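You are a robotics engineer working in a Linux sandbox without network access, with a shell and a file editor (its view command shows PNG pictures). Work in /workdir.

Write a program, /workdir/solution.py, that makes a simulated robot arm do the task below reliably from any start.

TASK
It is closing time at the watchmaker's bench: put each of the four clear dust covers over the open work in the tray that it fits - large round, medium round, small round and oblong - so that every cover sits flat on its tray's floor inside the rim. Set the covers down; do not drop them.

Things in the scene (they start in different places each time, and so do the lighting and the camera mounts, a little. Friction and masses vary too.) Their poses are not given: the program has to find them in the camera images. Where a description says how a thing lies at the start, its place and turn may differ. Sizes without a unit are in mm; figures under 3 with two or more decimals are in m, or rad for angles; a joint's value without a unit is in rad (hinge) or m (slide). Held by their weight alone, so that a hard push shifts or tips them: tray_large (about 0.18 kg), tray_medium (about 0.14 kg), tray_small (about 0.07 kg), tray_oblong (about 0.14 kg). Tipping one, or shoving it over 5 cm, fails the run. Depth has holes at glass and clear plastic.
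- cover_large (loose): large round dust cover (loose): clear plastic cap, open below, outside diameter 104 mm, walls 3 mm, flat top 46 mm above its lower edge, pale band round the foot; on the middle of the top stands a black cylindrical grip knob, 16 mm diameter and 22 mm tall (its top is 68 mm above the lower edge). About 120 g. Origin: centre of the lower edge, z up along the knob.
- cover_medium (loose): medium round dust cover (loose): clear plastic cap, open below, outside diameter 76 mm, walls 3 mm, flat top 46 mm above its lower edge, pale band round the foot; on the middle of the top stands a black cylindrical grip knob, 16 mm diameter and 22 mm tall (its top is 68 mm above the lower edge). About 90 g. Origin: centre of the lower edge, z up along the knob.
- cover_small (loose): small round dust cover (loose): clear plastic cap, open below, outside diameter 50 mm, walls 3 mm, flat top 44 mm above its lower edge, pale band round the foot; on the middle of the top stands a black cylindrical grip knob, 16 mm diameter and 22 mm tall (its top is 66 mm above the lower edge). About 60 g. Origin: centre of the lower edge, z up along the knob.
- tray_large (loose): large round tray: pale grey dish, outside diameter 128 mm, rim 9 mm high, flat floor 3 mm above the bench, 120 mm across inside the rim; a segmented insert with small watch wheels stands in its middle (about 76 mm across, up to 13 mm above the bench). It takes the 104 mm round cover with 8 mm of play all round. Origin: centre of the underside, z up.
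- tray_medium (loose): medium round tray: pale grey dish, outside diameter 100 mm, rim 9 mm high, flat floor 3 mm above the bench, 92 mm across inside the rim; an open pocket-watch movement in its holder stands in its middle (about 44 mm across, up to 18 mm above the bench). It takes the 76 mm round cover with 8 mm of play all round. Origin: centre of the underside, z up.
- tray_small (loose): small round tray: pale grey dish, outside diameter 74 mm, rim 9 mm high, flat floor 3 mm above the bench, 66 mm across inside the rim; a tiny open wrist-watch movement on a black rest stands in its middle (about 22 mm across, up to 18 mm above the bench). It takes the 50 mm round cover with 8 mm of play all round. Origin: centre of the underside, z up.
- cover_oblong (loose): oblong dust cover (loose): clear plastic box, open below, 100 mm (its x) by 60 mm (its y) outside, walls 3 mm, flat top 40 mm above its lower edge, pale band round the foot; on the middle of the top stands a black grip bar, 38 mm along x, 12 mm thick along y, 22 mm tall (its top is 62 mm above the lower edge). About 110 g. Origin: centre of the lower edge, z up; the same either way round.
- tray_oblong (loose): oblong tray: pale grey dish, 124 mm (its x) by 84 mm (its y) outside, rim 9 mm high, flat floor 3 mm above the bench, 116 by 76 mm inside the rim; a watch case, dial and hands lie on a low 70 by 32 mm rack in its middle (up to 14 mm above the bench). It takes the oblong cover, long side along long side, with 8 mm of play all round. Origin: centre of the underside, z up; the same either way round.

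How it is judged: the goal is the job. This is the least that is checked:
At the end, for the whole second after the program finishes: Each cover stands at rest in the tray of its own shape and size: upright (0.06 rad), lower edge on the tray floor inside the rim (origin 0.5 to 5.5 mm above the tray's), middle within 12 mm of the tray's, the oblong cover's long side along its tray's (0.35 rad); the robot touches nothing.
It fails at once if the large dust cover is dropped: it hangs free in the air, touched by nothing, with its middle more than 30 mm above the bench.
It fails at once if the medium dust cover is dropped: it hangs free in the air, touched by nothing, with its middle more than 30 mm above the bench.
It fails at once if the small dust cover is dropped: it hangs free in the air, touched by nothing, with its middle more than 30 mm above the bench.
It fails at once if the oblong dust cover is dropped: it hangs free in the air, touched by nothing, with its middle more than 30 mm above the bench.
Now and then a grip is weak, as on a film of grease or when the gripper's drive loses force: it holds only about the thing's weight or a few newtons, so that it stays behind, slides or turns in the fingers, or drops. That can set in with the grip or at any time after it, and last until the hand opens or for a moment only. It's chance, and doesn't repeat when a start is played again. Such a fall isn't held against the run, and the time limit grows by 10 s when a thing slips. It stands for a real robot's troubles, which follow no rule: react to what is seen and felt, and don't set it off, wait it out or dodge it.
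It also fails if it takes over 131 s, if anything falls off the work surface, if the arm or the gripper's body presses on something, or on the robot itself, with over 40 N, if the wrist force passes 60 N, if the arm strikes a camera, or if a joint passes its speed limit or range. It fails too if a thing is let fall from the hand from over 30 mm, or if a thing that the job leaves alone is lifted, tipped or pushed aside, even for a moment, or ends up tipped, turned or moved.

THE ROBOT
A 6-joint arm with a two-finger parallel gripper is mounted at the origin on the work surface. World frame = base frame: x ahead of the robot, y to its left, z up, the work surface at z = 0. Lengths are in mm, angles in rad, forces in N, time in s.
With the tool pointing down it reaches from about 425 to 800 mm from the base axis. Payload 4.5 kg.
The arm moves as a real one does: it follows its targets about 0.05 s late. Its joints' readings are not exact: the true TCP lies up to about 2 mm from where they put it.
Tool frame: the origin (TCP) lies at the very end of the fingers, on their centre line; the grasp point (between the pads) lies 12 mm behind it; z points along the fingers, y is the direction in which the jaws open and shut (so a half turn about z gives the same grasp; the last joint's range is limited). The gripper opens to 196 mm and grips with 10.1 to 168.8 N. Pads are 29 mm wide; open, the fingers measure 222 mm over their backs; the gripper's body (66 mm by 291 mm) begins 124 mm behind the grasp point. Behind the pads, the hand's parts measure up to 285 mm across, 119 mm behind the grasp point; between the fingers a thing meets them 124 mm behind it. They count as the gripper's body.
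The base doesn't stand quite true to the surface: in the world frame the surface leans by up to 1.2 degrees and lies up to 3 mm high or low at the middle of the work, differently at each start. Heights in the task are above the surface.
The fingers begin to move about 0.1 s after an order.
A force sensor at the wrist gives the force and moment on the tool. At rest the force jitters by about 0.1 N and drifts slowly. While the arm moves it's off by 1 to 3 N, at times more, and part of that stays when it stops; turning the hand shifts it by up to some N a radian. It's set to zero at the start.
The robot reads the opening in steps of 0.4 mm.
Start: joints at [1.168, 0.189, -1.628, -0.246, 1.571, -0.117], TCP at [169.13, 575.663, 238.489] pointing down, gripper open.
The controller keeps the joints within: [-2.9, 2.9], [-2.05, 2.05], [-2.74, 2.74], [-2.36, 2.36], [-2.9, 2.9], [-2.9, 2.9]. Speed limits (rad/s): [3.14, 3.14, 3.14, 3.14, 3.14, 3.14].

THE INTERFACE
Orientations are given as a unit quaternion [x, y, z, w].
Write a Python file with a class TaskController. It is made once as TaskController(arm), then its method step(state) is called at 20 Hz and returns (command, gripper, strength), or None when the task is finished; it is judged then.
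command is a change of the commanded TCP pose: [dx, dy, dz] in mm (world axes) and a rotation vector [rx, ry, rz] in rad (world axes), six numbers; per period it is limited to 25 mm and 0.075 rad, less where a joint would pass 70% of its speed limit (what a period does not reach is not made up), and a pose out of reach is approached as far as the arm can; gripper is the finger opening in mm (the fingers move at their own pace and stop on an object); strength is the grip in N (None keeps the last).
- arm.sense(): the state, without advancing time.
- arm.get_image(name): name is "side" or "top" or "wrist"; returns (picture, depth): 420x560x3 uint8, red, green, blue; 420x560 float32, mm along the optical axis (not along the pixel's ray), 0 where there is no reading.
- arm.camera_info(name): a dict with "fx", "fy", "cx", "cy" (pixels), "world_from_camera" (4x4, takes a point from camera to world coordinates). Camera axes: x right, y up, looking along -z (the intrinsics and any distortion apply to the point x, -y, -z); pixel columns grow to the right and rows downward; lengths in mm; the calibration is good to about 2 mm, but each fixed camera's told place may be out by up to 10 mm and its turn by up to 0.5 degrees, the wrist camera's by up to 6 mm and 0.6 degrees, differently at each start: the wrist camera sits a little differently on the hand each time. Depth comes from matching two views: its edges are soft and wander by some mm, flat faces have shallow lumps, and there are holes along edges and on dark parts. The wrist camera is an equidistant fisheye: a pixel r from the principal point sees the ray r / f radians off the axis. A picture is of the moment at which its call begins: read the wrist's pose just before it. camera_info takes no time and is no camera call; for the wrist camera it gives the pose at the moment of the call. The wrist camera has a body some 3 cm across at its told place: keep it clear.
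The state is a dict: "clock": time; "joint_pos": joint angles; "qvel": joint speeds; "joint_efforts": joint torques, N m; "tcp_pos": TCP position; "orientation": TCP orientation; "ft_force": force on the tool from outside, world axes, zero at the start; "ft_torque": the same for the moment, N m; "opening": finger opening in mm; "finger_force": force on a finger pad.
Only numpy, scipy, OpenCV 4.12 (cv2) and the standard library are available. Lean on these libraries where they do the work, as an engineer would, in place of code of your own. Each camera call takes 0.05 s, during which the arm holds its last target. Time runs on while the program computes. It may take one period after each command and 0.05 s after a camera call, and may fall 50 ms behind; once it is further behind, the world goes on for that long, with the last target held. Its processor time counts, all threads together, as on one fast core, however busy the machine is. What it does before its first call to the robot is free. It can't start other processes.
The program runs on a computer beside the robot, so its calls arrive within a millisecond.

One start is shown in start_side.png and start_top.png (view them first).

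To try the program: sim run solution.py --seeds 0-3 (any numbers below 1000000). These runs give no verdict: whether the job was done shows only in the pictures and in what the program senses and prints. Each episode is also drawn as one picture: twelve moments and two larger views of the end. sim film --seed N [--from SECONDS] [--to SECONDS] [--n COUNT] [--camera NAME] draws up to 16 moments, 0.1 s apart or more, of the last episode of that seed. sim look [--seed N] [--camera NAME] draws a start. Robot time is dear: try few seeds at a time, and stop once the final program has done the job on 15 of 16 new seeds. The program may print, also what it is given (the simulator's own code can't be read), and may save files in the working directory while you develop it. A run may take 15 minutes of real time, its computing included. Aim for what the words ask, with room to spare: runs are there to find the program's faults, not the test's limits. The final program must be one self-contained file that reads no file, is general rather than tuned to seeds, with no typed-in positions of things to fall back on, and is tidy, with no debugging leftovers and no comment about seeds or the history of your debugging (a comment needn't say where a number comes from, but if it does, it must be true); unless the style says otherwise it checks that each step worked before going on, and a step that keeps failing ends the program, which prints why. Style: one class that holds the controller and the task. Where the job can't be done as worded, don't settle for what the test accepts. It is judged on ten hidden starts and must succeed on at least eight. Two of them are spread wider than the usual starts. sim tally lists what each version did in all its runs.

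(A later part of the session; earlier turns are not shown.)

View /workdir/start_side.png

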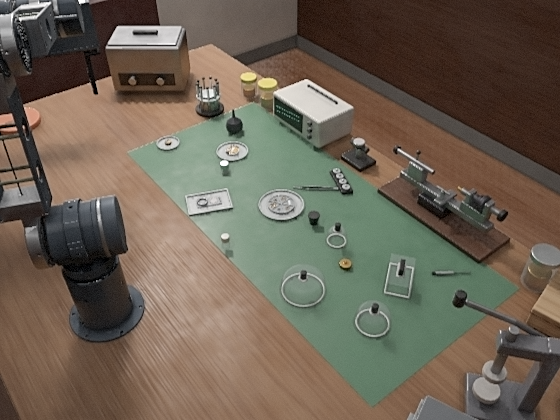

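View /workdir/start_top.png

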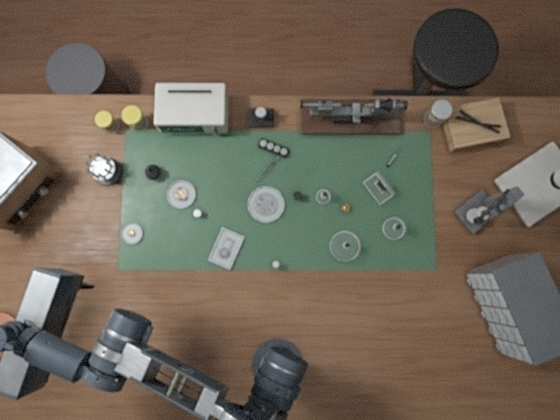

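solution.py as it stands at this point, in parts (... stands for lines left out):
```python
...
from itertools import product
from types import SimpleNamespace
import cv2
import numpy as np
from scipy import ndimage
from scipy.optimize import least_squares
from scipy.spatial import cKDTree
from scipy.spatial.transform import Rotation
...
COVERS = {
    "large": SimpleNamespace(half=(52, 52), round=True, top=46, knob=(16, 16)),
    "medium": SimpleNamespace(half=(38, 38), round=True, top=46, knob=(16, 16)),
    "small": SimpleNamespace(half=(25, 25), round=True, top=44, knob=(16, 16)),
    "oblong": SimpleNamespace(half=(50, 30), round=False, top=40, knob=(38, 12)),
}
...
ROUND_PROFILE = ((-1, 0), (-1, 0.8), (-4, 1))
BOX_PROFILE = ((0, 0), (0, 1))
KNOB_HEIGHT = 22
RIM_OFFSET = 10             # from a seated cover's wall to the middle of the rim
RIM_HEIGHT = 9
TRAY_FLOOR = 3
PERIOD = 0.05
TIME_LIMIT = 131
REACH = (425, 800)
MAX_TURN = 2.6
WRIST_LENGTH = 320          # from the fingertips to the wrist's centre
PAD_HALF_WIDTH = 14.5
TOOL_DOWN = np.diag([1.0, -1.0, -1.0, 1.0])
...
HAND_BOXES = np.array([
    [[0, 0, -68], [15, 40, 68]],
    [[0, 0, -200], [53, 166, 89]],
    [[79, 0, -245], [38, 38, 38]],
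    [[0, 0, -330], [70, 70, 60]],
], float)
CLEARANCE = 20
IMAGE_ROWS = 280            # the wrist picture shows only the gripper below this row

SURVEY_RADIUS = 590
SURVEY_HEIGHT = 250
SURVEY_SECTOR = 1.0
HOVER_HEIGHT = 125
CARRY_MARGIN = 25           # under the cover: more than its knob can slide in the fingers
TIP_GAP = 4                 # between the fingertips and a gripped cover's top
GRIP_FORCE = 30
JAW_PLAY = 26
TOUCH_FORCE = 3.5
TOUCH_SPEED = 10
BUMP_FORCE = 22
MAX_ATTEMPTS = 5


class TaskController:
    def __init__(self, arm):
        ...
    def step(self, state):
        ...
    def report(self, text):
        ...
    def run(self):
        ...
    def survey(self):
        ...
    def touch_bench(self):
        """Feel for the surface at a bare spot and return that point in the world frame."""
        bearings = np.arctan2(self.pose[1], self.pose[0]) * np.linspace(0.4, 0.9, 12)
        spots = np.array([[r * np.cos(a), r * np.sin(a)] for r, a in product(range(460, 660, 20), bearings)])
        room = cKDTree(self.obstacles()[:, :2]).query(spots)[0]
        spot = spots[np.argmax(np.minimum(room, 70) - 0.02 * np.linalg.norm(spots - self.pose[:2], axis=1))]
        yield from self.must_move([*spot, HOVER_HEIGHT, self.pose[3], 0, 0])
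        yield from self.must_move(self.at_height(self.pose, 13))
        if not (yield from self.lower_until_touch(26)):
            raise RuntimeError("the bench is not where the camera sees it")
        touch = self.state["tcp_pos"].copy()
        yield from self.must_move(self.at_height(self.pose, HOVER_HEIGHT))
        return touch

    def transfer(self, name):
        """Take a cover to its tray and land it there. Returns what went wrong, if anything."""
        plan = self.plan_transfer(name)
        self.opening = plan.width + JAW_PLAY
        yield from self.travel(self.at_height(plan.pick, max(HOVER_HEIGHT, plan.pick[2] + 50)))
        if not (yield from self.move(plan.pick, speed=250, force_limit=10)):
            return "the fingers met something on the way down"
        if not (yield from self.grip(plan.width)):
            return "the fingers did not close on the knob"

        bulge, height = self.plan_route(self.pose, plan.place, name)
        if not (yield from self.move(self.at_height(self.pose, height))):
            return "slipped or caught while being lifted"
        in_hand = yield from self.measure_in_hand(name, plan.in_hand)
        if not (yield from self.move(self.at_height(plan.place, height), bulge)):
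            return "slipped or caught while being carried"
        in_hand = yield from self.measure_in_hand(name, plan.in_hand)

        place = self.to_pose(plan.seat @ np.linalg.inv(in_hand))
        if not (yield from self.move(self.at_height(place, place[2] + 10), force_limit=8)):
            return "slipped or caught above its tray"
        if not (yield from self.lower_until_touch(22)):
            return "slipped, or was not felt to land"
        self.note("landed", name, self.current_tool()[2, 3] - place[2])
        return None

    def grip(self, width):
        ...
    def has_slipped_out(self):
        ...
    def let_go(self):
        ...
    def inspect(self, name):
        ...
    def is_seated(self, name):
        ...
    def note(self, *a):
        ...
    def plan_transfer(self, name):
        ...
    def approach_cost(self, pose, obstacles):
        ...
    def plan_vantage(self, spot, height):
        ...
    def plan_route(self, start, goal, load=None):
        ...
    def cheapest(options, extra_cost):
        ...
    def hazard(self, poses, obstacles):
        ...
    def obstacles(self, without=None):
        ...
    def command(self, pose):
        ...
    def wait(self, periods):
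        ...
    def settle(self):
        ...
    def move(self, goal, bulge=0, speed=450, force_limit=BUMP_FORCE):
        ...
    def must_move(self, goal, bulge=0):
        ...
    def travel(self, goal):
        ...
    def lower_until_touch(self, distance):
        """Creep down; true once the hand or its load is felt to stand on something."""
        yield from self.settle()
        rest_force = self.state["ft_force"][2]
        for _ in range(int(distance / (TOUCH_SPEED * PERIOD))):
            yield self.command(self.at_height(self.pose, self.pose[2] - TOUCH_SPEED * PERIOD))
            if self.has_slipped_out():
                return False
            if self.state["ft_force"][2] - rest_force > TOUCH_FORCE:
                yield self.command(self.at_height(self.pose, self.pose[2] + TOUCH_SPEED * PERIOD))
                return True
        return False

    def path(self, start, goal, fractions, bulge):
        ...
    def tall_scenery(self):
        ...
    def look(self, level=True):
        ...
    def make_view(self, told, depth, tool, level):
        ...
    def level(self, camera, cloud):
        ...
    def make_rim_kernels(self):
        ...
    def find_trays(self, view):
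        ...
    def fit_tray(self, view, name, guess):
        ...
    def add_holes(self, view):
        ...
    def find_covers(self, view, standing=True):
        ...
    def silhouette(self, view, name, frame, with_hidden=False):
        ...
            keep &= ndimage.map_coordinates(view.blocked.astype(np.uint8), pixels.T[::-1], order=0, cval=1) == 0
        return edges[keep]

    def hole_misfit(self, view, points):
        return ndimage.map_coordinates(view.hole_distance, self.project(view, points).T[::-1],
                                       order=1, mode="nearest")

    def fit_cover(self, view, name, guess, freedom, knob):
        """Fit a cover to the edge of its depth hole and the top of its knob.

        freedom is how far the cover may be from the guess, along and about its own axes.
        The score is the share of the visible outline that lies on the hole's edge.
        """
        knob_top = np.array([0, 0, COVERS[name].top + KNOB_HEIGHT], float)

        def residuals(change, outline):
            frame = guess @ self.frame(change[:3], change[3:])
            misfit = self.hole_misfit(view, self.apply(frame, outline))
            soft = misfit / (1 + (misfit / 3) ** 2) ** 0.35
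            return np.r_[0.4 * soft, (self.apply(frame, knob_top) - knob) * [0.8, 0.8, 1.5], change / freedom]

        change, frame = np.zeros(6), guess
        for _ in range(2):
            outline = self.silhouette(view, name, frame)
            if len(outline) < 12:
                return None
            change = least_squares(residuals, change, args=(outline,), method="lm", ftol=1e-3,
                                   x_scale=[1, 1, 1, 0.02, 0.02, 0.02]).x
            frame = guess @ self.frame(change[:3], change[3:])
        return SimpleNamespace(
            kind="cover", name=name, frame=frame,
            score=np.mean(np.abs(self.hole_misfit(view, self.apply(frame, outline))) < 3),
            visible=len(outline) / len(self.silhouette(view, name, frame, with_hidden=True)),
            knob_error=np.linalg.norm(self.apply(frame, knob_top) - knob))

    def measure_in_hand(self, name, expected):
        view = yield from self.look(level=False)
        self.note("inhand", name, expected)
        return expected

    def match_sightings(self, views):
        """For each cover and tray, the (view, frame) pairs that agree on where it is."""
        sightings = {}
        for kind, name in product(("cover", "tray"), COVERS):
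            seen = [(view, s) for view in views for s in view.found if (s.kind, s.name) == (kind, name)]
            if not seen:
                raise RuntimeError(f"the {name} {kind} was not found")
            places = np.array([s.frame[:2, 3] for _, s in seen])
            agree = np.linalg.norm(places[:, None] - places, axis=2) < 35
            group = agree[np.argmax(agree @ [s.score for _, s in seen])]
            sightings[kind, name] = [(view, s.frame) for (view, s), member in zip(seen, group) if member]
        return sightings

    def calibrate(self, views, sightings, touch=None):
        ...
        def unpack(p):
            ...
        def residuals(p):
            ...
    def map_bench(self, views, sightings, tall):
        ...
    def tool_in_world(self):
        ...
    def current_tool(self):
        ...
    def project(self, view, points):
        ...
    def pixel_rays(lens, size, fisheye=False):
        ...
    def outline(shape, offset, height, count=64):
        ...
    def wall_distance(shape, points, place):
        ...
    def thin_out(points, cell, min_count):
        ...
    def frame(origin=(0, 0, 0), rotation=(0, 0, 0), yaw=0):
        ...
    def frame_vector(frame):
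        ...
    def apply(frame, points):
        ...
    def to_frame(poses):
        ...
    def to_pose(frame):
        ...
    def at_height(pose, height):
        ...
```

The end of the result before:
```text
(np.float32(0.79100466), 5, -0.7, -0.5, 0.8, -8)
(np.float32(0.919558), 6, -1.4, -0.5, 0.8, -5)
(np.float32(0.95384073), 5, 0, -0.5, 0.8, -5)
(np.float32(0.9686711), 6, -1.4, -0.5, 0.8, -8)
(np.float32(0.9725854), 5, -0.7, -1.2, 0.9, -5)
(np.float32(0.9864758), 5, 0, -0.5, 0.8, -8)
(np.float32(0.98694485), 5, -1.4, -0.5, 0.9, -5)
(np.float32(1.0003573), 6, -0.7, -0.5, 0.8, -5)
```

```bash
cd /workdir; sed -i 's/^ROUND_PROFILE = .*/ROUND_PROFILE = ((-1, 0), (-0.5, 0.8), (-7, 1))/' solution.py; cat > go.sh <<'E'
cat solution.py devtail.py > dev.py; sim run dev.py --seeds $1
E
sh go.sh 5
```

```text
seed 5: ran (22.27 s, 1.43 s of it while the program computed)
  peaks (forces smoothed over 0.04 s; joint_speed as a share of its limit): {'wrist_N': 34.87, 'joint_speed': 0.44}
  printed:
       18.1 calib [-1.75 -3.56 -0.79  0.03 -0.04  0.19 -5.39  0.98 -0.07] 0.13 0.23 0.68
       18.1 cover large 2 [ 615.41 -209.58] [0.08 0.2 ] 0.36
       18.1 cover medium 4 [ 384.35 -227.87] [0.19 0.35] -0.15
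       18.1 cover small 4 [ 580.32 -326.26] [0.13 0.17] 1.38
       18.1 cover oblong 2 [518.91 358.24] [0.09 0.17] -0.63
       18.1 tray large 3 [351.41 248.48] [0.03 0.32] 0.0
       18.1 tray medium 4 [441.29 -69.54] [0.3  0.45] 0.0
       18.1 tray small 3 [553.85  77.86] [0.2  0.03] 0.0
       18.1 tray oblong 2 [640.1  165.35] [0.05 0.08] -0.5
       20.9 bump [ 12.65  19.47 -30.75]
    [ 21.0 s] giving up: the hand bumped into something
    data/r1799220213_258.pkl
seed 5 drawn, picture: /workdir/pics/film_2_5.png
1 run
```

```bash
cd /workdir; cat > tr.py <<'E'
import pickle,glob,sys,numpy as np
np.set_printoptions(precision=2, suppress=True, linewidth=200)
L=pickle.load(open(sys.argv[3] if len(sys.argv)>3 else sorted(glob.glob('data/r*.pkl'))[-1],'rb'))
for st,pose,op,cmd,hw in L['tr']:
    if float(sys.argv[1])<=st['clock']<=float(sys.argv[2]): print('%.2f'%st['clock'],st['tcp_pos'],cmd[:3,3],st['ft_force'],'op %.1f ff %.1f qv %.3f'%(st['opening'],st['finger_force'],abs(st['qvel']).max()))
E
python3 tr.py 19.2 21.1; python3 tr.py 1.5 3.5
```

```text
19.23 [315.53 487.26 111.82] [313.75 486.24  86.23] [ 2.95 -1.74  2.79] op 0.4 ff 0.0 qv 0.709
19.27 [315.53 487.29  99.98] [313.77 486.48  72.36] [ 2.63 -1.8   2.28] op 0.4 ff 0.0 qv 0.832
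19.32 [315.43 487.29  86.51] [313.79 486.72  58.5 ] [ 2.65 -1.72  0.74] op 0.4 ff 0.0 qv 0.903
19.38 [315.31 487.31  72.33] [313.81 486.94  45.41] [ 2.92 -1.53  0.02] op 0.4 ff 0.0 qv 0.918
19.43 [315.16 487.32  58.26] [313.82 487.14  33.87] [ 2.55 -2.24  0.1 ] op 0.4 ff 0.0 qv 0.880
19.48 [315.   487.29  45.07] [313.83 487.3   24.67] [ 2.6  -1.3  -1.18] op 0.4 ff 0.0 qv 0.794
19.52 [314.81 487.22  33.52] [313.84 487.4   18.58] [ 2.41 -2.48 -3.08] op 0.4 ff 0.0 qv 0.646
19.57 [314.62 487.1   24.41] [313.84 487.44  16.37] [ 2.62 -1.74 -3.03] op 0.4 ff 0.0 qv 0.456
19.62 [314.41 486.92  18.5 ] [313.84 487.44  16.37] [ 2.44 -1.18 -4.12] op 0.4 ff 0.0 qv 0.227
19.68 [314.34 486.93  16.3 ] [313.84 487.44  16.37] [ 2.36 -1.71 -2.55] op 0.4 ff 0.0 qv 0.057
19.73 [314.49 487.32  16.46] [313.84 487.44  16.37] [ 3.08 -0.87  1.27] op 0.4 ff 0.0 qv 0.023
19.77 [314.42 487.49  16.52] [313.84 487.45  15.87] [ 2.88 -1.61  0.49] op 0.4 ff 0.0 qv 0.005
19.82 [314.36 487.62  16.58] [313.84 487.46  15.37] [ 2.56 -2.02 -0.23] op 0.4 ff 0.0 qv 0.018
19.88 [314.58 488.05  16.89] [313.84 487.47  14.87] [ 2.32 -1.32  0.62] op 0.4 ff 0.0 qv 0.041
19.93 [314.74 488.38  16.86] [313.84 487.48  14.37] [ 2.66 -1.75  0.59] op 0.4 ff 0.0 qv 0.035
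19.98 [314.7  488.43  16.41] [313.84 487.48  13.87] [ 2.43 -1.86  0.26] op 0.4 ff 0.0 qv 0.031
20.02 [314.55 488.33  15.74] [313.85 487.49  13.37] [ 2.51 -1.91  0.57] op 0.4 ff 0.0 qv 0.031
20.07 [314.41 488.23  15.05] [313.85 487.5   12.87] [ 1.83 -2.01  0.14] op 0.4 ff 0.0 qv 0.035
20.12 [314.31 488.15  14.38] [313.85 487.51  12.37] [ 2.14 -1.77  0.08] op 0.4 ff 0.0 qv 0.034
20.18 [314.23 488.1   13.74] [313.85 487.52  11.87] [ 2.49 -1.84  0.26] op 0.4 ff 0.0 qv 0.032
20.23 [314.18 488.06  13.14] [313.85 487.53  11.37] [ 2.48 -1.76  0.24] op 0.4 ff 0.0 qv 0.036
20.27 [314.13 488.03  12.55] [313.85 487.54  10.87] [ 2.5  -1.63  0.05] op 0.4 ff 0.0 qv 0.032
20.32 [314.1  488.01  11.99] [313.85 487.54  10.37] [ 2.62 -1.78  0.05] op 0.4 ff 0.0 qv 0.030
20.38 [314.08 487.99  11.44] [313.85 487.55   9.87] [ 2.23 -1.63  0.27] op 0.4 ff 0.0 qv 0.030
20.43 [314.06 487.99  10.9 ] [313.85 487.56   9.37] [ 2.2  -1.96  0.17] op 0.4 ff 0.0 qv 0.034
20.48 [314.05 487.98  10.38] [313.85 487.57   8.87] [ 2.38 -1.67  0.23] op 0.4 ff 0.0 qv 0.032
20.52 [314.04 487.98   9.86] [313.85 487.58   8.37] [ 2.63 -1.74  0.13] op 0.4 ff 0.0 qv 0.030
20.57 [314.04 487.98   9.34] [313.85 487.59   7.87] [ 2.86 -1.76  0.07] op 0.4 ff 0.0 qv 0.034
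20.62 [314.03 487.99   8.84] [313.85 487.6    7.37] [ 2.36 -2.08 -0.07] op 0.4 ff 0.0 qv 0.033
20.68 [314.03 487.99   8.33] [313.85 487.6    6.87] [ 2.48 -2.15 -0.09] op 0.4 ff 0.0 qv 0.037
20.73 [314.03 488.     7.82] [313.85 487.61   6.37] [ 2.27 -2.38  0.33] op 0.4 ff 0.0 qv 0.032
20.77 [314.03 488.     7.32] [313.85 487.62   5.87] [ 2.55 -2.01  0.22] op 0.4 ff 0.0 qv 0.032
20.82 [314.06 488.04   7.21] [313.85 487.61   6.37] [ -9.62 -19.61  28.52] op 0.4 ff 14.4 qv 0.025
20.88 [314.06 488.05   7.21] [313.85 487.58   8.43] [ -9.68 -20.75  30.46] op 0.4 ff 15.3 qv 0.002
20.93 [313.94 487.94   7.34] [313.94 487.94   7.34] [ 2.96 -1.28 -0.28] op 0.4 ff 0.0 qv 0.071
20.98 [313.59 487.72   7.59] [313.94 487.94   7.34] [ 2.8  -1.57  0.65] op 0.4 ff 0.0 qv 0.016
1.50 [352.64 474.64 249.04] [361.   467.38 249.3 ] [-1.28 -2.    0.03] op 0.4 ff 0.0 qv 0.890
1.55 [357.49 470.63 249.32] [364.61 464.32 249.54] [-0.32 -1.45  0.02] op 0.4 ff 0.0 qv 0.786
1.60 [361.67 467.1  249.56] [367.49 461.85 249.74] [-0.23 -1.38 -0.3 ] op 0.4 ff 0.0 qv 0.676
1.65 [365.17 464.09 249.75] [369.6  460.01 249.88] [-0.24 -1.4  -0.32] op 0.4 ff 0.0 qv 0.555
1.70 [367.94 461.67 249.91] [370.91 458.86 249.97] [-0.76 -1.58 -0.22] op 0.4 ff 0.0 qv 0.422
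1.75 [369.94 459.91 250.02] [371.35 458.47 250.  ] [-0.72 -2.29  0.68] op 0.4 ff 0.0 qv 0.281
1.80 [371.11 458.86 250.08] [371.35 458.47 250.  ] [-0.41 -2.39  0.05] op 0.4 ff 0.0 qv 0.133
1.85 [371.44 458.53 250.09] [371.35 458.47 250.  ] [-0.51 -2.07 -0.36] op 0.4 ff 0.0 qv 0.027
1.90 [371.39 458.61 250.13] [373.07 457.08 250.  ] [-1.17 -1.5  -0.04] op 0.4 ff 0.0 qv 0.006
2.08 [371.68 458.6  250.37] [377.88 453.11 250.  ] [-2.39 -0.52 -0.02] op 0.4 ff 0.0 qv 0.041
2.12 [373.63 457.07 250.4 ] [385.28 446.83 250.  ] [-3.71  1.05  0.24] op 0.4 ff 0.0 qv 0.154
2.17 [378.58 452.99 250.42] [394.72 438.52 250.  ] [-3.26  0.9   0.1 ] op 0.4 ff 0.0 qv 0.286
2.23 [386.24 446.51 250.45] [405.65 428.42 250.  ] [-2.73  0.48  0.5 ] op 0.4 ff 0.0 qv 0.393
2.27 [395.9  437.98 250.46] [417.55 416.83 250.  ] [-2.73  0.07 -0.22] op 0.4 ff 0.0 qv 0.478
2.33 [407.02 427.67 250.47] [429.91 404.07 250.  ] [-2.68 -0.65 -0.52] op 0.4 ff 0.0 qv 0.549
2.38 [419.04 415.9  250.47] [442.27 390.51 250.  ] [-2.07 -0.18  0.75] op 0.4 ff 0.0 qv 0.590
2.42 [431.47 403.   250.47] [454.19 376.58 250.  ] [-1.98 -1.95 -0.55] op 0.4 ff 0.0 qv 0.620
2.48 [443.83 389.34 250.47] [465.32 362.73 250.  ] [-0.55 -1.61  0.25] op 0.4 ff 0.0 qv 0.627
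2.52 [455.71 375.37 250.47] [475.35 349.49 250.  ] [-0.3  -1.84 -0.39] op 0.4 ff 0.0 qv 0.610
2.58 [466.76 361.52 250.47] [484.01 337.39 250.  ] [ 0.74 -2.36  0.33] op 0.4 ff 0.0 qv 0.579
2.62 [476.69 348.32 250.47] [491.1  326.99 250.  ] [ 0.6  -1.45  0.47] op 0.4 ff 0.0 qv 0.527
2.67 [485.21 336.33 250.47] [496.41 318.87 250.  ] [ 0.82 -2.17  0.73] op 0.4 ff 0.0 qv 0.457
2.73 [492.13 326.11 250.47] [499.75 313.6  250.  ] [ 0.59 -2.53  0.  ] op 0.4 ff 0.0 qv 0.367
2.77 [497.23 318.25 250.46] [500.92 311.73 250.  ] [ 1.39 -4.   -0.14] op 0.4 ff 0.0 qv 0.255
2.83 [500.32 313.36 250.46] [500.92 311.73 250.  ] [ 1.04 -4.33 -0.11] op 0.4 ff 0.0 qv 0.123
2.88 [501.4  311.62 250.47] [500.92 311.73 250.  ] [-0.21 -2.8  -0.2 ] op 0.4 ff 0.0 qv 0.020
2.92 [501.45 311.55 250.5 ] [502.09 309.85 250.  ] [-0.64 -1.22 -0.04] op 0.4 ff 0.0 qv 0.004
3.13 [501.33 311.76 250.59] [505.34 304.53 250.  ] [-2.24  0.7  -0.2 ] op 0.4 ff 0.0 qv 0.030
3.18 [502.49 309.95 250.62] [510.27 296.18 250.  ] [-2.77  2.02  0.56] op 0.4 ff 0.0 qv 0.148
3.23 [505.76 304.6  250.63] [516.47 285.23 250.  ] [-2.12  2.02  0.74] op 0.4 ff 0.0 qv 0.282
3.28 [510.84 296.   250.63] [523.5  272.11 250.  ] [-2.38  1.47  1.05] op 0.4 ff 0.0 qv 0.392
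3.33 [517.17 284.79 250.63] [530.96 257.27 250.  ] [-2.12  0.87  1.21] op 0.4 ff 0.0 qv 0.481
3.38 [524.3  271.44 250.63] [538.46 241.16 250.  ] [-1.21  1.11  0.83] op 0.4 ff 0.0 qv 0.544
3.43 [531.83 256.39 250.63] [545.7  224.31 250.  ] [-1.8   0.02  0.02] op 0.4 ff 0.0 qv 0.591
3.48 [539.36 240.13 250.63] [552.4  207.24 250.  ] [-2.24 -0.13  0.31] op 0.4 ff 0.0 qv 0.617
```

```bash
cd /workdir; python3 - <<'E'
s=open('solution.py').read()
s=s.replace("TOUCH_SPEED = 10","TOUCH_SPEED = 4").replace("GRIP_FORCE = 30","GRIP_FORCE = 20").replace("TOUCH_FORCE = 3.5","TOUCH_FORCE = 3")
s=s.replace("self.at_height(self.pose, 13)","self.at_height(self.pose, 11)").replace("lower_until_touch(26)","lower_until_touch(22)")
s=s.replace("place[2] + 10), force","place[2] + 5), force").replace("if not (yield from self.lower_until_touch(22)):\n            return","if not (yield from self.lower_until_touch(16)):\n            return")
s=s.replace('''                yield self.command(self.at_height(self.pose, self.pose[2] + TOUCH_SPEED * PERIOD))
''','''                yield self.command(self.at_height(self.pose, self.pose[2] + TOUCH_SPEED * PERIOD))
                yield from self.wait(1)
''')
open('solution.py','w').write(s)
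E
sh go.sh 5
```

```text
seed 5: ran (72.31 s, 1.56 s of it while the program computed)
  peaks (forces smoothed over 0.04 s; joint_speed as a share of its limit): {'wrist_N': 9.09, 'joint_speed': 0.44}
  printed:
       18.2 calib [-1.74 -3.52 -0.78  0.03 -0.05  0.23 -5.39  0.98 -0.07] 0.13 0.24 0.58
       18.2 cover large 2 [ 615.27 -209.66] [0.18 0.16] 0.44
       18.2 cover medium 4 [ 384.36 -227.99] [0.19 0.36] -0.01
       18.2 cover small 4 [ 580.14 -326.2 ] [0.25 0.1 ] 1.11
       18.2 cover oblong 2 [518.91 358.22] [0.14 0.11] -0.63
       18.2 tray large 3 [351.5  248.68] [0.09 0.32] 0.0
       18.2 tray medium 4 [441.38 -69.72] [0.41 0.28] 0.0
       18.2 tray small 3 [553.73  77.89] [0.36 0.06] 0.0
       18.2 tray oblong 2 [639.97 165.24] [0.04 0.03] -0.5
       22.5 calib [-1.74 -4.35  2.97  0.03 -0.05  0.23 -1.53  0.98 -0.07] 0.13 0.24 0.58
       22.5 cover large 2 [ 615.27 -209.66] [0.18 0.16] 0.44
       22.5 cover medium 4 [ 384.36 -227.99] [0.19 0.36] -0.01
       22.5 cover small 4 [ 580.14 -326.2 ] [0.25 0.1 ] 1.11
       22.5 cover oblong 2 [518.91 358.22] [0.14 0.11] -0.63
       22.5 tray large 3 [351.5  248.68] [0.09 0.32] 0.0
       22.5 tray medium 4 [441.38 -69.72] [0.41 0.28] 0.0
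       22.5 tray small 3 [553.73  77.89] [0.36 0.06] 0.0
       22.5 tray oblong 2 [639.97 165.24] [0.04 0.03] -0.5
       22.5 plan oblong 2.01 [518.91 358.22  44.    -1.24   0.     0.  ] [639.97 165.24  47.    -0.75   0.     0.  ]
       29.5 landed oblong -0.28
       30.9 seen oblong [0.34 0.92 2.04 0.03 0.02 3.14] 1.0
    [ 30.9 s] oblong cover is seated
       30.9 plan large 0.98 [ 615.27 -209.66   50.     -0.41    0.      0.  ] [351.5  248.68  53.    -0.22   0.     0.  ]
       39.7 landed large 0.85
       42.4 seen large [ 0.42  0.37  2.57  0.   -0.    1.81] 1.0
    [ 42.4 s] large cover is seated
       42.4 plan medium 1.94 [ 384.36 -227.99   50.     -0.26    0.      0.  ] [441.38 -69.72  53.    -0.23   0.     0.  ]
       50.9 landed medium -4.13
       53.0 seen medium [-5.01 -9.99  2.67  0.    0.01 -2.94] 1.0
    [ 53.0 s] medium cover is not seated
       53.0 plan medium 1.53 [436.41 -80.    52.66  -0.4    0.     0.  ] [441.38 -69.72  53.    -0.23   0.     0.  ]
       59.0 landed medium -0.14
       61.1 seen medium [ 0.8  -0.16  2.41 -0.    0.    1.99] 1.0
    [ 61.1 s] medium cover is seated
       61.1 plan small 1.54 [ 580.14 -326.2    48.     -0.34    0.      0.  ] [553.73  77.89  51.    -0.14   0.     0.  ]
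       69.5 landed small 0.11
       70.9 seen oblong [ 0.59  0.43  2.04 -0.   -0.03 -3.13] 0.89
       70.9 seen small [1.19 0.46 2.22 0.   0.01 2.07] 1.0
    [ 70.9 s] small cover is seated
    [ 70.9 s] all four covers are on their trays
    data/r1799220328_476.pkl
seed 5 drawn, picture: /workdir/pics/film_3_5.png
1 run
```

```bash
cd /workdir; python3 tr.py 43.5 51.8 | awk 'NR%2==0'; cat > im.py <<'E'
import pickle,glob,sys,numpy as np,cv2
L=pickle.load(open(sys.argv[3] if len(sys.argv)>3 else sorted(glob.glob('data/r*.pkl'))[-1],'rb'))
out=[]
for n,st,ci,im,d,b,m in L['img']:
    if n=='wrist' and float(sys.argv[1])<=st['clock']<=float(sys.argv[2]):
        a=im[20:280,130:430,::-1].copy(); dd=d[20:280,130:430]; z=cv2.applyColorMap(np.clip((dd-200)*1.3,0,255).astype('u1'),cv2.COLORMAP_TURBO); z[dd==0]=0
        cv2.putText(a,'%.1f'%st['clock'],(5,20),0,.6,(0,255,255),2); out.append(np.vstack([a,z]))
while len(out)%6: out.append(out[0]*0)
cv2.imwrite('m.png',np.vstack([np.hstack(out[i:i+6]) for i in range(0,len(out),6)]))
E
python3 im.py 22 80
```

View /workdir/m.png

```text
43.59 [446.57  -8.02 124.44] [444.13 -48.57 123.2 ] [ 3.12 -3.3  -0.46] op 41.9 ff 0.0 qv 1.212
43.69 [443.92 -51.15 123.69] [437.98 -89.39 122.49] [ 4.26 -3.65 -0.02] op 41.9 ff 0.0 qv 1.165
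43.79 [437.56 -91.65 122.97] [ 428.96 -126.52  121.84] [ 3.46 -2.65  0.77] op 41.9 ff 0.0 qv 1.091
43.89 [ 428.42 -128.36  122.32] [ 418.22 -158.99  121.27] [ 3.19 -1.98  0.09] op 41.9 ff 0.0 qv 0.988
43.99 [ 417.66 -160.38  121.73] [ 407.08 -186.03  120.79] [ 2.74 -3.2  -0.15] op 41.9 ff 0.0 qv 0.863
44.09 [ 406.53 -187.04  121.24] [ 396.94 -207.06  120.42] [ 2.41 -3.65  0.03] op 41.9 ff 0.0 qv 0.710
44.19 [ 396.49 -207.65  120.85] [ 389.12 -221.59  120.16] [ 1.53 -3.94  0.67] op 41.9 ff 0.0 qv 0.535
44.29 [ 388.84 -221.72  120.59] [ 384.78 -229.13  120.02] [ 1.88 -3.85  0.1 ] op 41.9 ff 0.0 qv 0.331
44.39 [ 384.78 -228.76  120.46] [ 384.21 -230.07  117.91] [ 1.21 -3.48 -0.32] op 41.9 ff 0.0 qv 0.103
44.49 [ 385.21 -230.59  118.45] [ 384.22 -229.83  103.81] [ 2.24 -2.32  4.12] op 41.9 ff 0.0 qv 0.405
44.59 [ 385.51 -230.81  104.43] [ 384.25 -229.46   82.51] [ 2.49 -2.32  2.8 ] op 41.9 ff 0.0 qv 0.858
44.69 [ 385.1  -230.2    82.59] [ 384.28 -229.09   61.21] [ 3.14 -2.3   0.43] op 41.9 ff 0.0 qv 1.040
44.79 [ 384.62 -229.47   61.15] [ 384.29 -228.85   47.12] [ 2.41 -2.4  -1.23] op 41.9 ff 0.0 qv 0.872
44.89 [ 384.06 -228.82   47.36] [ 384.3  -228.82   45.02] [ 1.7  -2.04 -2.84] op 41.9 ff 0.0 qv 0.327
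44.99 [ 384.16 -228.79   45.16] [ 384.3  -228.82   45.02] [ 2.31 -1.96  1.09] op 41.9 ff 0.0 qv 0.012
45.09 [ 384.25 -228.71   45.17] [ 384.3  -228.82   45.02] [ 2.04 -1.86  0.  ] op 41.9 ff 0.0 qv 0.003
45.19 [ 384.35 -228.69   45.32] [ 384.3  -228.82   45.02] [ 1.86 -2.15  0.29] op 28.2 ff 0.0 qv 0.004
45.29 [ 384.46 -228.65   45.47] [ 384.3  -228.82   45.02] [ 2.41 -1.85 -0.92] op 15.2 ff 20.0 qv 0.003
45.39 [ 384.54 -228.62   45.56] [ 384.3  -228.82   45.02] [ 1.85 -1.69 -0.51] op 15.2 ff 20.0 qv 0.003
45.49 [ 384.61 -228.64   45.84] [ 384.29 -228.87   47.95] [ 3.11 -2.51 -0.74] op 15.2 ff 20.0 qv 0.039
45.59 [ 383.89 -228.01   48.44] [ 384.28 -228.99   55.4 ] [ 2.21 -1.71 -2.66] op 15.2 ff 20.0 qv 0.294
45.69 [ 384.01 -228.09   56.12] [ 384.27 -229.17   65.36] [ 2.15 -2.68 -2.09] op 15.2 ff 20.0 qv 0.443
45.79 [ 384.25 -228.3    66.33] [ 384.26 -229.35   75.83] [ 2.34 -2.27 -1.76] op 15.6 ff 15.1 qv 0.505
45.89 [ 384.45 -228.46   76.89] [ 384.25 -229.5    84.79] [ 2.82 -2.06  0.23] op 15.6 ff 8.0 qv 0.463
45.99 [ 384.63 -228.62   85.81] [ 384.24 -229.59   90.24] [ 2.73 -1.97 -0.25] op 15.6 ff 7.9 qv 0.332
46.09 [ 384.76 -228.81   91.05] [ 384.24 -229.61   91.01] [ 2.24 -1.91  0.66] op 15.6 ff 7.9 qv 0.116
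46.19 [ 384.58 -228.89   91.72] [ 384.64 -228.93   91.02] [ 1.85 -1.98 -1.05] op 15.6 ff 7.9 qv 0.008
46.34 [ 384.91 -228.31   91.7 ] [ 387.63 -223.8    91.11] [ 1.69 -3.69 -0.72] op 15.6 ff 7.9 qv 0.068
46.44 [ 387.92 -223.12   91.69] [ 392.92 -214.3    91.28] [ 2.15 -3.48 -0.65] op 15.6 ff 7.9 qv 0.198
46.54 [ 393.38 -213.25   91.66] [ 399.73 -201.19   91.52] [ 1.51 -2.6  -0.36] op 15.6 ff 7.9 qv 0.298
46.64 [ 400.48 -199.83   91.93] [ 407.29 -185.26   91.8 ] [ 2.28 -3.18 -0.82] op 15.6 ff 7.9 qv 0.366
46.74 [ 408.28 -183.8    92.38] [ 414.89 -167.36   92.12] [ 2.35 -1.93 -0.35] op 15.6 ff 7.9 qv 0.419
46.84 [ 416.09 -165.88   92.89] [ 421.96 -148.41   92.45] [ 2.71 -2.4  -1.15] op 15.6 ff 7.9 qv 0.444
46.94 [ 423.18 -146.87   93.28] [ 428.09 -129.4    92.78] [ 2.6  -1.67 -0.68] op 15.6 ff 7.9 qv 0.448
47.04 [ 429.25 -127.85   93.6 ] [ 433.05 -111.41   93.1 ] [ 2.4  -2.59 -1.38] op 15.6 ff 7.9 qv 0.430
47.14 [ 434.13 -109.91   93.91] [436.77 -95.51  93.38] [ 2.31 -1.04 -1.1 ] op 15.6 ff 7.9 qv 0.390
47.24 [437.76 -94.14  94.18] [439.31 -82.8   93.6 ] [ 1.96 -0.97 -1.36] op 15.6 ff 7.9 qv 0.322
47.34 [440.15 -81.66  94.36] [440.78 -74.4   93.75] [ 2.23 -0.74 -1.02] op 15.6 ff 7.9 qv 0.234
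47.44 [441.34 -73.58  94.4 ] [441.27 -71.36  93.8 ] [ 3.05 -0.51 -0.36] op 15.6 ff 7.9 qv 0.119
47.54 [441.65 -70.81  94.4 ] [441.27 -71.36  93.8 ] [ 2.48 -0.3  -0.39] op 15.6 ff 7.9 qv 0.012
47.69 [441.47 -70.7   94.26] [441.27 -71.31  90.98] [ 2.25 -1.33 -0.49] op 15.6 ff 7.9 qv 0.022
47.79 [441.8  -70.81  91.8 ] [441.28 -71.19  83.95] [ 2.34 -1.79  0.91] op 15.6 ff 7.9 qv 0.266
47.89 [441.74 -70.79  84.52] [441.29 -71.04  74.8 ] [ 2.3  -1.12 -0.18] op 15.6 ff 7.9 qv 0.402
47.99 [441.52 -70.71  75.14] [441.3  -70.88  65.65] [ 2.09 -1.53 -0.25] op 15.6 ff 7.9 qv 0.450
48.09 [441.35 -70.55  65.95] [441.31 -70.76  58.62] [ 2.48 -1.09 -1.15] op 15.6 ff 7.9 qv 0.395
48.19 [441.18 -70.39  59.  ] [441.31 -70.71  55.8 ] [ 1.8  -1.56 -1.7 ] op 15.6 ff 7.9 qv 0.236
48.29 [441.17 -70.29  56.29] [441.31 -70.71  55.8 ] [ 2.   -1.33 -1.4 ] op 15.6 ff 7.9 qv 0.025
48.39 [441.39 -70.27  56.35] [441.31 -70.7   55.4 ] [ 2.21 -1.57 -0.29] op 15.6 ff 7.9 qv 0.012
48.49 [441.71 -70.32  56.24] [441.31 -70.7   55.  ] [ 2.25 -1.85 -0.45] op 15.6 ff 7.9 qv 0.021
48.59 [441.65 -70.33  55.75] [441.31 -70.69  54.6 ] [ 1.98 -1.83 -0.42] op 15.6 ff 7.9 qv 0.020
48.69 [441.57 -70.3   55.24] [441.31 -70.68  54.2 ] [ 2.26 -1.51 -0.38] op 15.6 ff 7.9 qv 0.018
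48.79 [441.57 -70.3   54.81] [441.31 -70.67  53.8 ] [ 1.68 -1.53  1.  ] op 15.6 ff 7.9 qv 0.023
48.89 [441.72 -70.35  54.53] [441.32 -70.67  53.4 ] [ 1.63 -1.9   0.81] op 15.6 ff 7.9 qv 0.017
48.99 [441.68 -70.33  54.08] [441.32 -70.66  53.  ] [ 1.84 -1.53  1.07] op 15.6 ff 7.9 qv 0.020
49.09 [441.6  -70.29  53.61] [441.32 -70.65  52.6 ] [ 2.17 -1.33  0.73] op 15.6 ff 7.9 qv 0.019
49.19 [441.55 -70.26  53.16] [441.32 -70.65  52.2 ] [ 2.26 -1.38  0.8 ] op 15.6 ff 7.9 qv 0.021
49.29 [441.52 -70.25  52.73] [441.32 -70.64  51.8 ] [ 2.2  -1.38  0.72] op 15.6 ff 7.9 qv 0.020
49.39 [441.5  -70.23  52.32] [441.32 -70.63  51.4 ] [ 2.1  -1.64  0.9 ] op 15.6 ff 7.9 qv 0.021
49.49 [441.5  -70.22  51.91] [441.32 -70.63  51.  ] [ 2.01 -1.42  0.95] op 15.6 ff 7.9 qv 0.021
49.59 [441.49 -70.22  51.5 ] [441.32 -70.62  50.6 ] [ 2.22 -1.54  0.74] op 15.6 ff 7.9 qv 0.019
49.69 [441.49 -70.21  51.1 ] [441.32 -70.61  50.2 ] [ 1.95 -1.32  1.02] op 15.6 ff 7.9 qv 0.018
49.79 [441.49 -70.2   50.7 ] [441.32 -70.61  49.8 ] [ 1.93 -1.49  1.42] op 15.6 ff 7.9 qv 0.020
49.89 [441.48 -70.2   50.3 ] [441.32 -70.6   49.4 ] [ 1.81 -1.18  1.13] op 15.6 ff 7.9 qv 0.020
49.99 [441.49 -70.19  49.9 ] [441.32 -70.59  49.  ] [ 1.93 -1.44  1.47] op 15.6 ff 7.9 qv 0.020
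50.09 [441.49 -70.18  49.5 ] [441.32 -70.59  48.61] [ 2.08 -1.6   1.16] op 15.6 ff 7.9 qv 0.023
50.19 [441.48 -70.18  49.1 ] [441.32 -70.58  48.21] [ 2.   -1.38  1.11] op 15.6 ff 7.9 qv 0.020
50.29 [441.49 -70.17  48.7 ] [441.32 -70.57  47.81] [ 2.09 -1.52  1.23] op 15.6 ff 7.9 qv 0.018
50.39 [441.48 -70.18  48.3 ] [441.32 -70.56  47.41] [ 2.01 -1.53  1.35] op 15.6 ff 7.9 qv 0.018
50.49 [441.47 -70.2   47.9 ] [441.32 -70.56  47.01] [ 2.26 -1.35  1.13] op 15.6 ff 7.9 qv 0.021
50.59 [441.47 -70.19  47.5 ] [441.32 -70.55  46.61] [ 2.25 -1.26  1.18] op 15.6 ff 7.9 qv 0.021
50.69 [441.47 -70.18  47.1 ] [441.32 -70.54  46.21] [ 2.09 -1.18  0.73] op 15.6 ff 7.9 qv 0.018
50.79 [441.47 -70.18  46.7 ] [441.32 -70.54  45.81] [ 2.38 -1.13  1.11] op 15.6 ff 8.0 qv 0.019
50.89 [441.78 -70.3   46.68] [441.32 -70.54  46.01] [ 1.56 -1.3   3.31] op 16.0 ff 7.7 qv 0.002
50.99 [441.78 -70.31  46.68] [441.32 -70.54  46.01] [ 2.13 -1.31  3.18] op 15.6 ff 7.9 qv 0.003
51.09 [441.79 -70.29  46.68] [441.32 -70.54  46.01] [ 2.64 -0.92  3.15] op 20.4 ff 1.5 qv 0.004
51.19 [441.79 -70.24  46.67] [441.32 -70.58  48.16] [ 2.34 -0.25  4.78] op 37.1 ff 2.5 qv 0.004
51.29 [439.84 -69.59  48.15] [441.3  -70.83  62.59] [ 1.71 -1.19 -3.72] op 40.8 ff 0.0 qv 0.478
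51.39 [439.18 -69.37  62.02] [441.28 -71.2   84.4 ] [ 2.07 -0.96 -2.55] op 41.2 ff 0.0 qv 0.945
51.49 [439.87 -69.79  84.28] [441.25 -71.57 106.21] [ 2.6  -0.84 -1.31] op 41.2 ff 0.0 qv 1.063
51.59 [440.51 -70.3  106.3 ] [441.23 -71.82 120.64] [ 2.17 -1.4   1.78] op 41.2 ff 0.0 qv 0.832
51.69 [441.08 -70.7  120.49] [441.2  -71.53 122.8 ] [ 2.37 -1.65  3.6 ] op 41.2 ff 0.0 qv 0.299
51.79 [440.96 -70.58 122.79] [440.94 -69.04 122.84] [ 1.82 -1.88 -0.55] op 41.2 ff 0.0 qv 0.255
```

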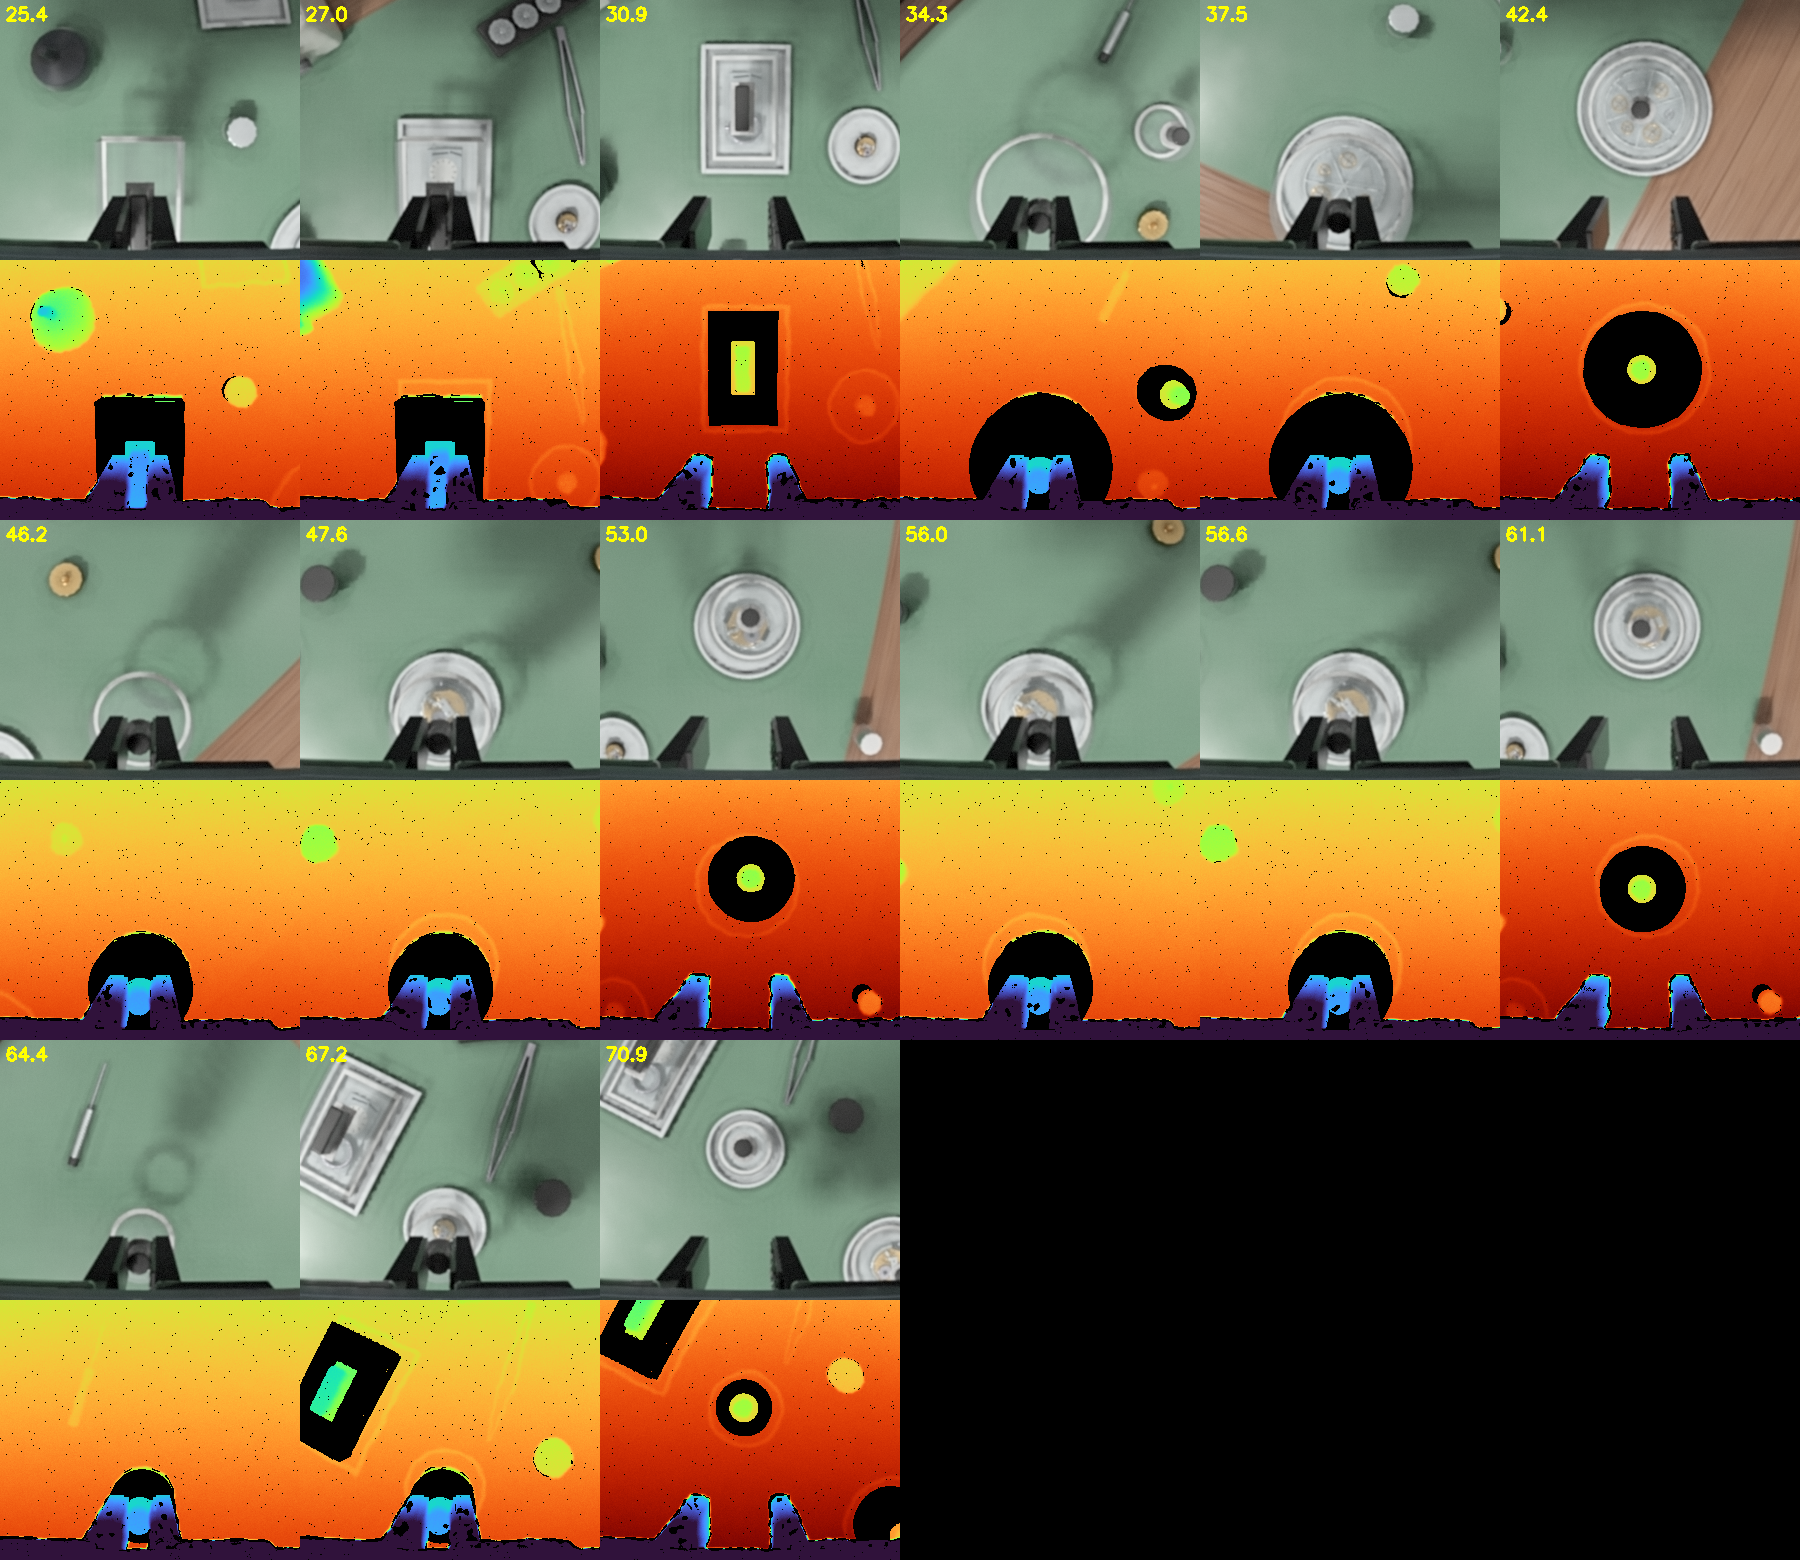

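```bash
cd /workdir; python3 - <<'E'
s=open('solution.py').read()
a=s.index("    def measure_in_hand"); b=s.index("    def match_sightings")
s=s[:a]+'''    def measure_in_hand(self, view, name, expected):
        """The held cover's frame in the tool frame, or None if it is not seen between the fingers."""
        shape = COVERS[name]
        guess = view.tool @ expected
        local = self.apply(np.linalg.inv(view.tool), view.points[view.valid])
        between = (np.abs(local[:, 1]) < 3) & (np.abs(local[:, 0]) < 16) & (local[:, 2] > -30) & (local[:, 2] < 10)
        points = self.apply(np.linalg.inv(expected), local[between])
        if len(points) < 40:
            return None
        top = points[np.abs(points[:, 2] - np.percentile(points[:, 2], 75)) < 3]
        knob = self.apply(guess, np.r_[top[:, :2].mean(0), np.median(top[:, 2])])
        guess = guess @ self.frame([0, 0, np.median(top[:, 2]) - shape.top - KNOB_HEIGHT])
        self.add_holes(view)
        # The fingers hide part of the knob, so mainly its height counts.
        fit = self.fit_cover(view, name, guess, [3, 3, 10, 0.02, 0.02, 0.02], knob, [0.1, 0.1, 1.5])
        return np.linalg.inv(view.tool) @ fit.frame if fit and fit.score > 0.6 else None

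'''+s[b:]
s=s.replace("def fit_cover(self, view, name, guess, freedom, knob):","def fit_cover(self, view, name, guess, freedom, knob, knob_weights=(0.8, 0.8, 1.5)):").replace("- knob) * [0.8, 0.8, 1.5], change","- knob) * knob_weights, change")
open('solution.py','w').write(s)
E
cat > off4.py <<'E'
import pickle,glob,sys,numpy as np,time
from solution import *
np.set_printoptions(precision=2, suppress=True, linewidth=200)
L=pickle.load(open(sys.argv[1] if len(sys.argv)>1 else sorted(glob.glob('data/r*.pkl'))[-1],'rb'))
class A:
    def sense(s): return L['img'][0][1]
    def camera_info(s,n): return [l for l in L['img'] if l[0]==n][0][2]
c=TaskController(A())
def view(i,level=True):
    n,st,ci,im,d,c.bench,c.mount=L['img'][i]; c.state=st
    return c.make_view(ci['world_from_camera'],d[:280],c.current_tool(),level)
if __name__=='__main__':
  f0=c.fit_cover
  def fc(*a):
    r=f0(*a); print('    ',r and (r.score,r.visible,len(c.silhouette(a[0],a[1],r.frame))));return r
  c.fit_cover=fc
  for t,i,a in L['notes']:
    if a[0]=='inhand':
        v=view(i,False); h=c.measure_in_hand(v,a[1],a[2]); 
        print(t,a[1],None if h is None else (h[:3,3]-a[2][:3,3],c.frame_vector(np.linalg.inv(a[2])@h)[3:]*57))
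E
python3 off4.py;python3 tr.py 28.3 30.0
```

```text
     (np.float64(0.8928571428571429), 0.5490196078431373, 28)
25.3917 oblong (array([ 0.  , -0.  , -0.56]), array([-0., -0., -0.]))
     (np.float64(0.8928571428571429), 0.5490196078431373, 28)
26.9917 oblong (array([-0.16,  0.06, -0.47]), array([-0.19,  0.12, -0.15]))
     (np.float64(1.0), 0.660377358490566, 35)
34.3417 large (array([ 0.12, -0.03, -0.34]), array([ 0.06, -0.02, -0.03]))
     (np.float64(1.0), 0.660377358490566, 35)
37.5417 large (array([ 0.47,  0.2 , -0.21]), array([ 0.03,  0.28, -0.29]))
     (np.float64(1.0), 0.6481481481481481, 35)
46.1917 medium (array([ 0.1 ,  0.03, -0.87]), array([ 0.02,  0.32, -0.15]))
     (np.float64(1.0), 0.6481481481481481, 35)
47.5917 medium (array([ 0.01,  0.12, -0.64]), array([-0.03,  0.37,  0.01]))
     (np.float64(0.9714285714285714), 0.6481481481481481, 35)
55.9917 medium (array([ 0.2 , -0.04, -1.14]), array([-0.26, -0.47,  0.22]))
     (np.float64(0.9714285714285714), 0.6481481481481481, 35)
56.5917 medium (array([ 0.28, -0.03, -1.07]), array([-0.16, -0.42,  0.21]))
     (np.float64(1.0), 0.43636363636363634, 24)
64.3917 small (array([ 0.01, -0.01, -0.55]), array([-0.07,  0.11,  0.07]))
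     (np.float64(1.0), 0.41818181818181815, 23)
67.1917 small (array([-0.04, -0.13, -0.5 ]), array([-0.1 ,  0.19,  0.11]))
28.34 [640.15 164.75  52.91] [639.9  164.35  51.89] [ 2.65 -1.69 -1.49] op 11.9 ff 20.0 qv 0.011
28.39 [640.13 164.75  52.68] [639.9  164.35  51.69] [ 2.55 -1.23 -1.53] op 11.9 ff 20.0 qv 0.013
28.44 [640.11 164.76  52.45] [639.9  164.36  51.49] [ 2.39 -1.76 -1.16] op 11.9 ff 20.0 qv 0.008
28.49 [640.1  164.76  52.23] [639.9  164.36  51.29] [ 2.37 -1.47 -1.31] op 11.9 ff 20.0 qv 0.011
28.54 [640.1  164.76  52.02] [639.9  164.36  51.09] [ 2.31 -1.41 -1.14] op 11.9 ff 20.0 qv 0.011
28.59 [640.09 164.76  51.81] [639.9  164.37  50.89] [ 2.17 -1.48 -1.17] op 11.9 ff 20.0 qv 0.013
28.64 [640.08 164.76  51.6 ] [639.9  164.37  50.69] [ 2.09 -1.34 -1.08] op 11.9 ff 20.0 qv 0.009
28.69 [640.08 164.77  51.39] [639.9  164.37  50.49] [ 2.   -1.36 -1.11] op 11.9 ff 20.0 qv 0.009
28.74 [640.08 164.77  51.19] [639.9  164.38  50.29] [ 1.99 -1.43 -1.21] op 11.9 ff 20.0 qv 0.013
28.79 [640.08 164.77  50.99] [639.9  164.38  50.09] [ 2.07 -1.7  -1.12] op 11.9 ff 20.0 qv 0.010
28.84 [640.07 164.77  50.78] [639.9  164.38  49.89] [ 2.37 -1.82 -0.98] op 11.9 ff 20.0 qv 0.013
28.89 [640.07 164.78  50.58] [639.91 164.39  49.69] [ 2.09 -1.67 -0.95] op 11.9 ff 20.0 qv 0.011
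28.94 [640.07 164.78  50.38] [639.91 164.39  49.49] [ 2.33 -1.56 -1.35] op 11.9 ff 20.0 qv 0.011
28.99 [640.07 164.79  50.18] [639.91 164.39  49.29] [ 2.1  -1.57 -1.46] op 11.9 ff 20.0 qv 0.011
29.04 [640.07 164.79  49.98] [639.91 164.4   49.09] [ 2.24 -1.61 -1.34] op 11.9 ff 20.0 qv 0.012
29.09 [640.07 164.79  49.78] [639.91 164.4   48.89] [ 2.15 -1.83 -1.46] op 11.9 ff 20.0 qv 0.009
29.14 [640.07 164.79  49.58] [639.91 164.41  48.69] [ 2.39 -1.75 -1.24] op 11.9 ff 20.0 qv 0.012
29.19 [640.07 164.8   49.38] [639.91 164.41  48.49] [ 1.96 -1.68 -1.19] op 11.9 ff 20.0 qv 0.011
29.24 [640.07 164.8   49.18] [639.91 164.41  48.29] [ 2.22 -1.36 -1.17] op 11.9 ff 20.0 qv 0.012
29.29 [640.07 164.8   48.98] [639.91 164.42  48.09] [ 2.33 -1.33 -1.16] op 11.9 ff 20.0 qv 0.008
29.34 [640.1  164.81  48.81] [639.91 164.42  47.89] [ 1.26 -2.24  1.41] op 11.9 ff 20.0 qv 0.012
29.39 [640.28 164.84  48.81] [639.91 164.42  47.69] [ 1.59 -1.67  1.03] op 11.9 ff 20.0 qv 0.014
29.44 [640.44 164.86  48.81] [639.91 164.42  47.89] [ 1.43 -1.64  2.41] op 11.9 ff 20.0 qv 0.013
29.49 [640.52 164.87  48.81] [639.91 164.42  47.89] [ 1.56 -1.84  2.32] op 11.9 ff 20.0 qv 0.003
29.54 [640.52 164.87  48.81] [639.91 164.42  47.89] [ 1.73 -1.73  2.13] op 11.9 ff 20.0 qv 0.005
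29.59 [640.52 164.87  48.81] [639.91 164.42  47.89] [ 1.7  -1.79  2.46] op 11.9 ff 20.0 qv 0.001
29.64 [640.52 164.87  48.81] [639.91 164.42  47.89] [ 2.06 -1.65  2.72] op 11.9 ff 20.0 qv 0.003
29.69 [640.38 164.85  48.66] [639.91 164.42  47.89] [ 1.8  -1.55 -0.1 ] op 16.7 ff 0.0 qv 0.008
29.74 [640.27 164.83  48.54] [639.91 164.42  47.89] [ 1.81 -1.73  0.18] op 25.6 ff 0.0 qv 0.004
29.79 [640.23 164.83  48.5 ] [639.9  164.38  50.1 ] [ 1.97 -1.64  0.22] op 33.4 ff 0.0 qv 0.002
29.84 [639.84 164.77  48.35] [639.9  164.28  56.12] [ 2.5  -1.92 -0.52] op 36.4 ff 0.0 qv 0.084
29.89 [638.42 164.58  49.37] [639.89 164.13  64.99] [ 1.56 -1.92 -4.59] op 37.5 ff 0.0 qv 0.287
29.94 [637.65 164.47  54.63] [639.87 163.94  75.76] [ 1.86 -1.75 -3.67] op 37.8 ff 0.0 qv 0.440
29.99 [637.82 164.49  63.71] [639.86 163.74  87.48] [ 2.69 -1.31 -1.91] op 37.8 ff 0.0 qv 0.555
```

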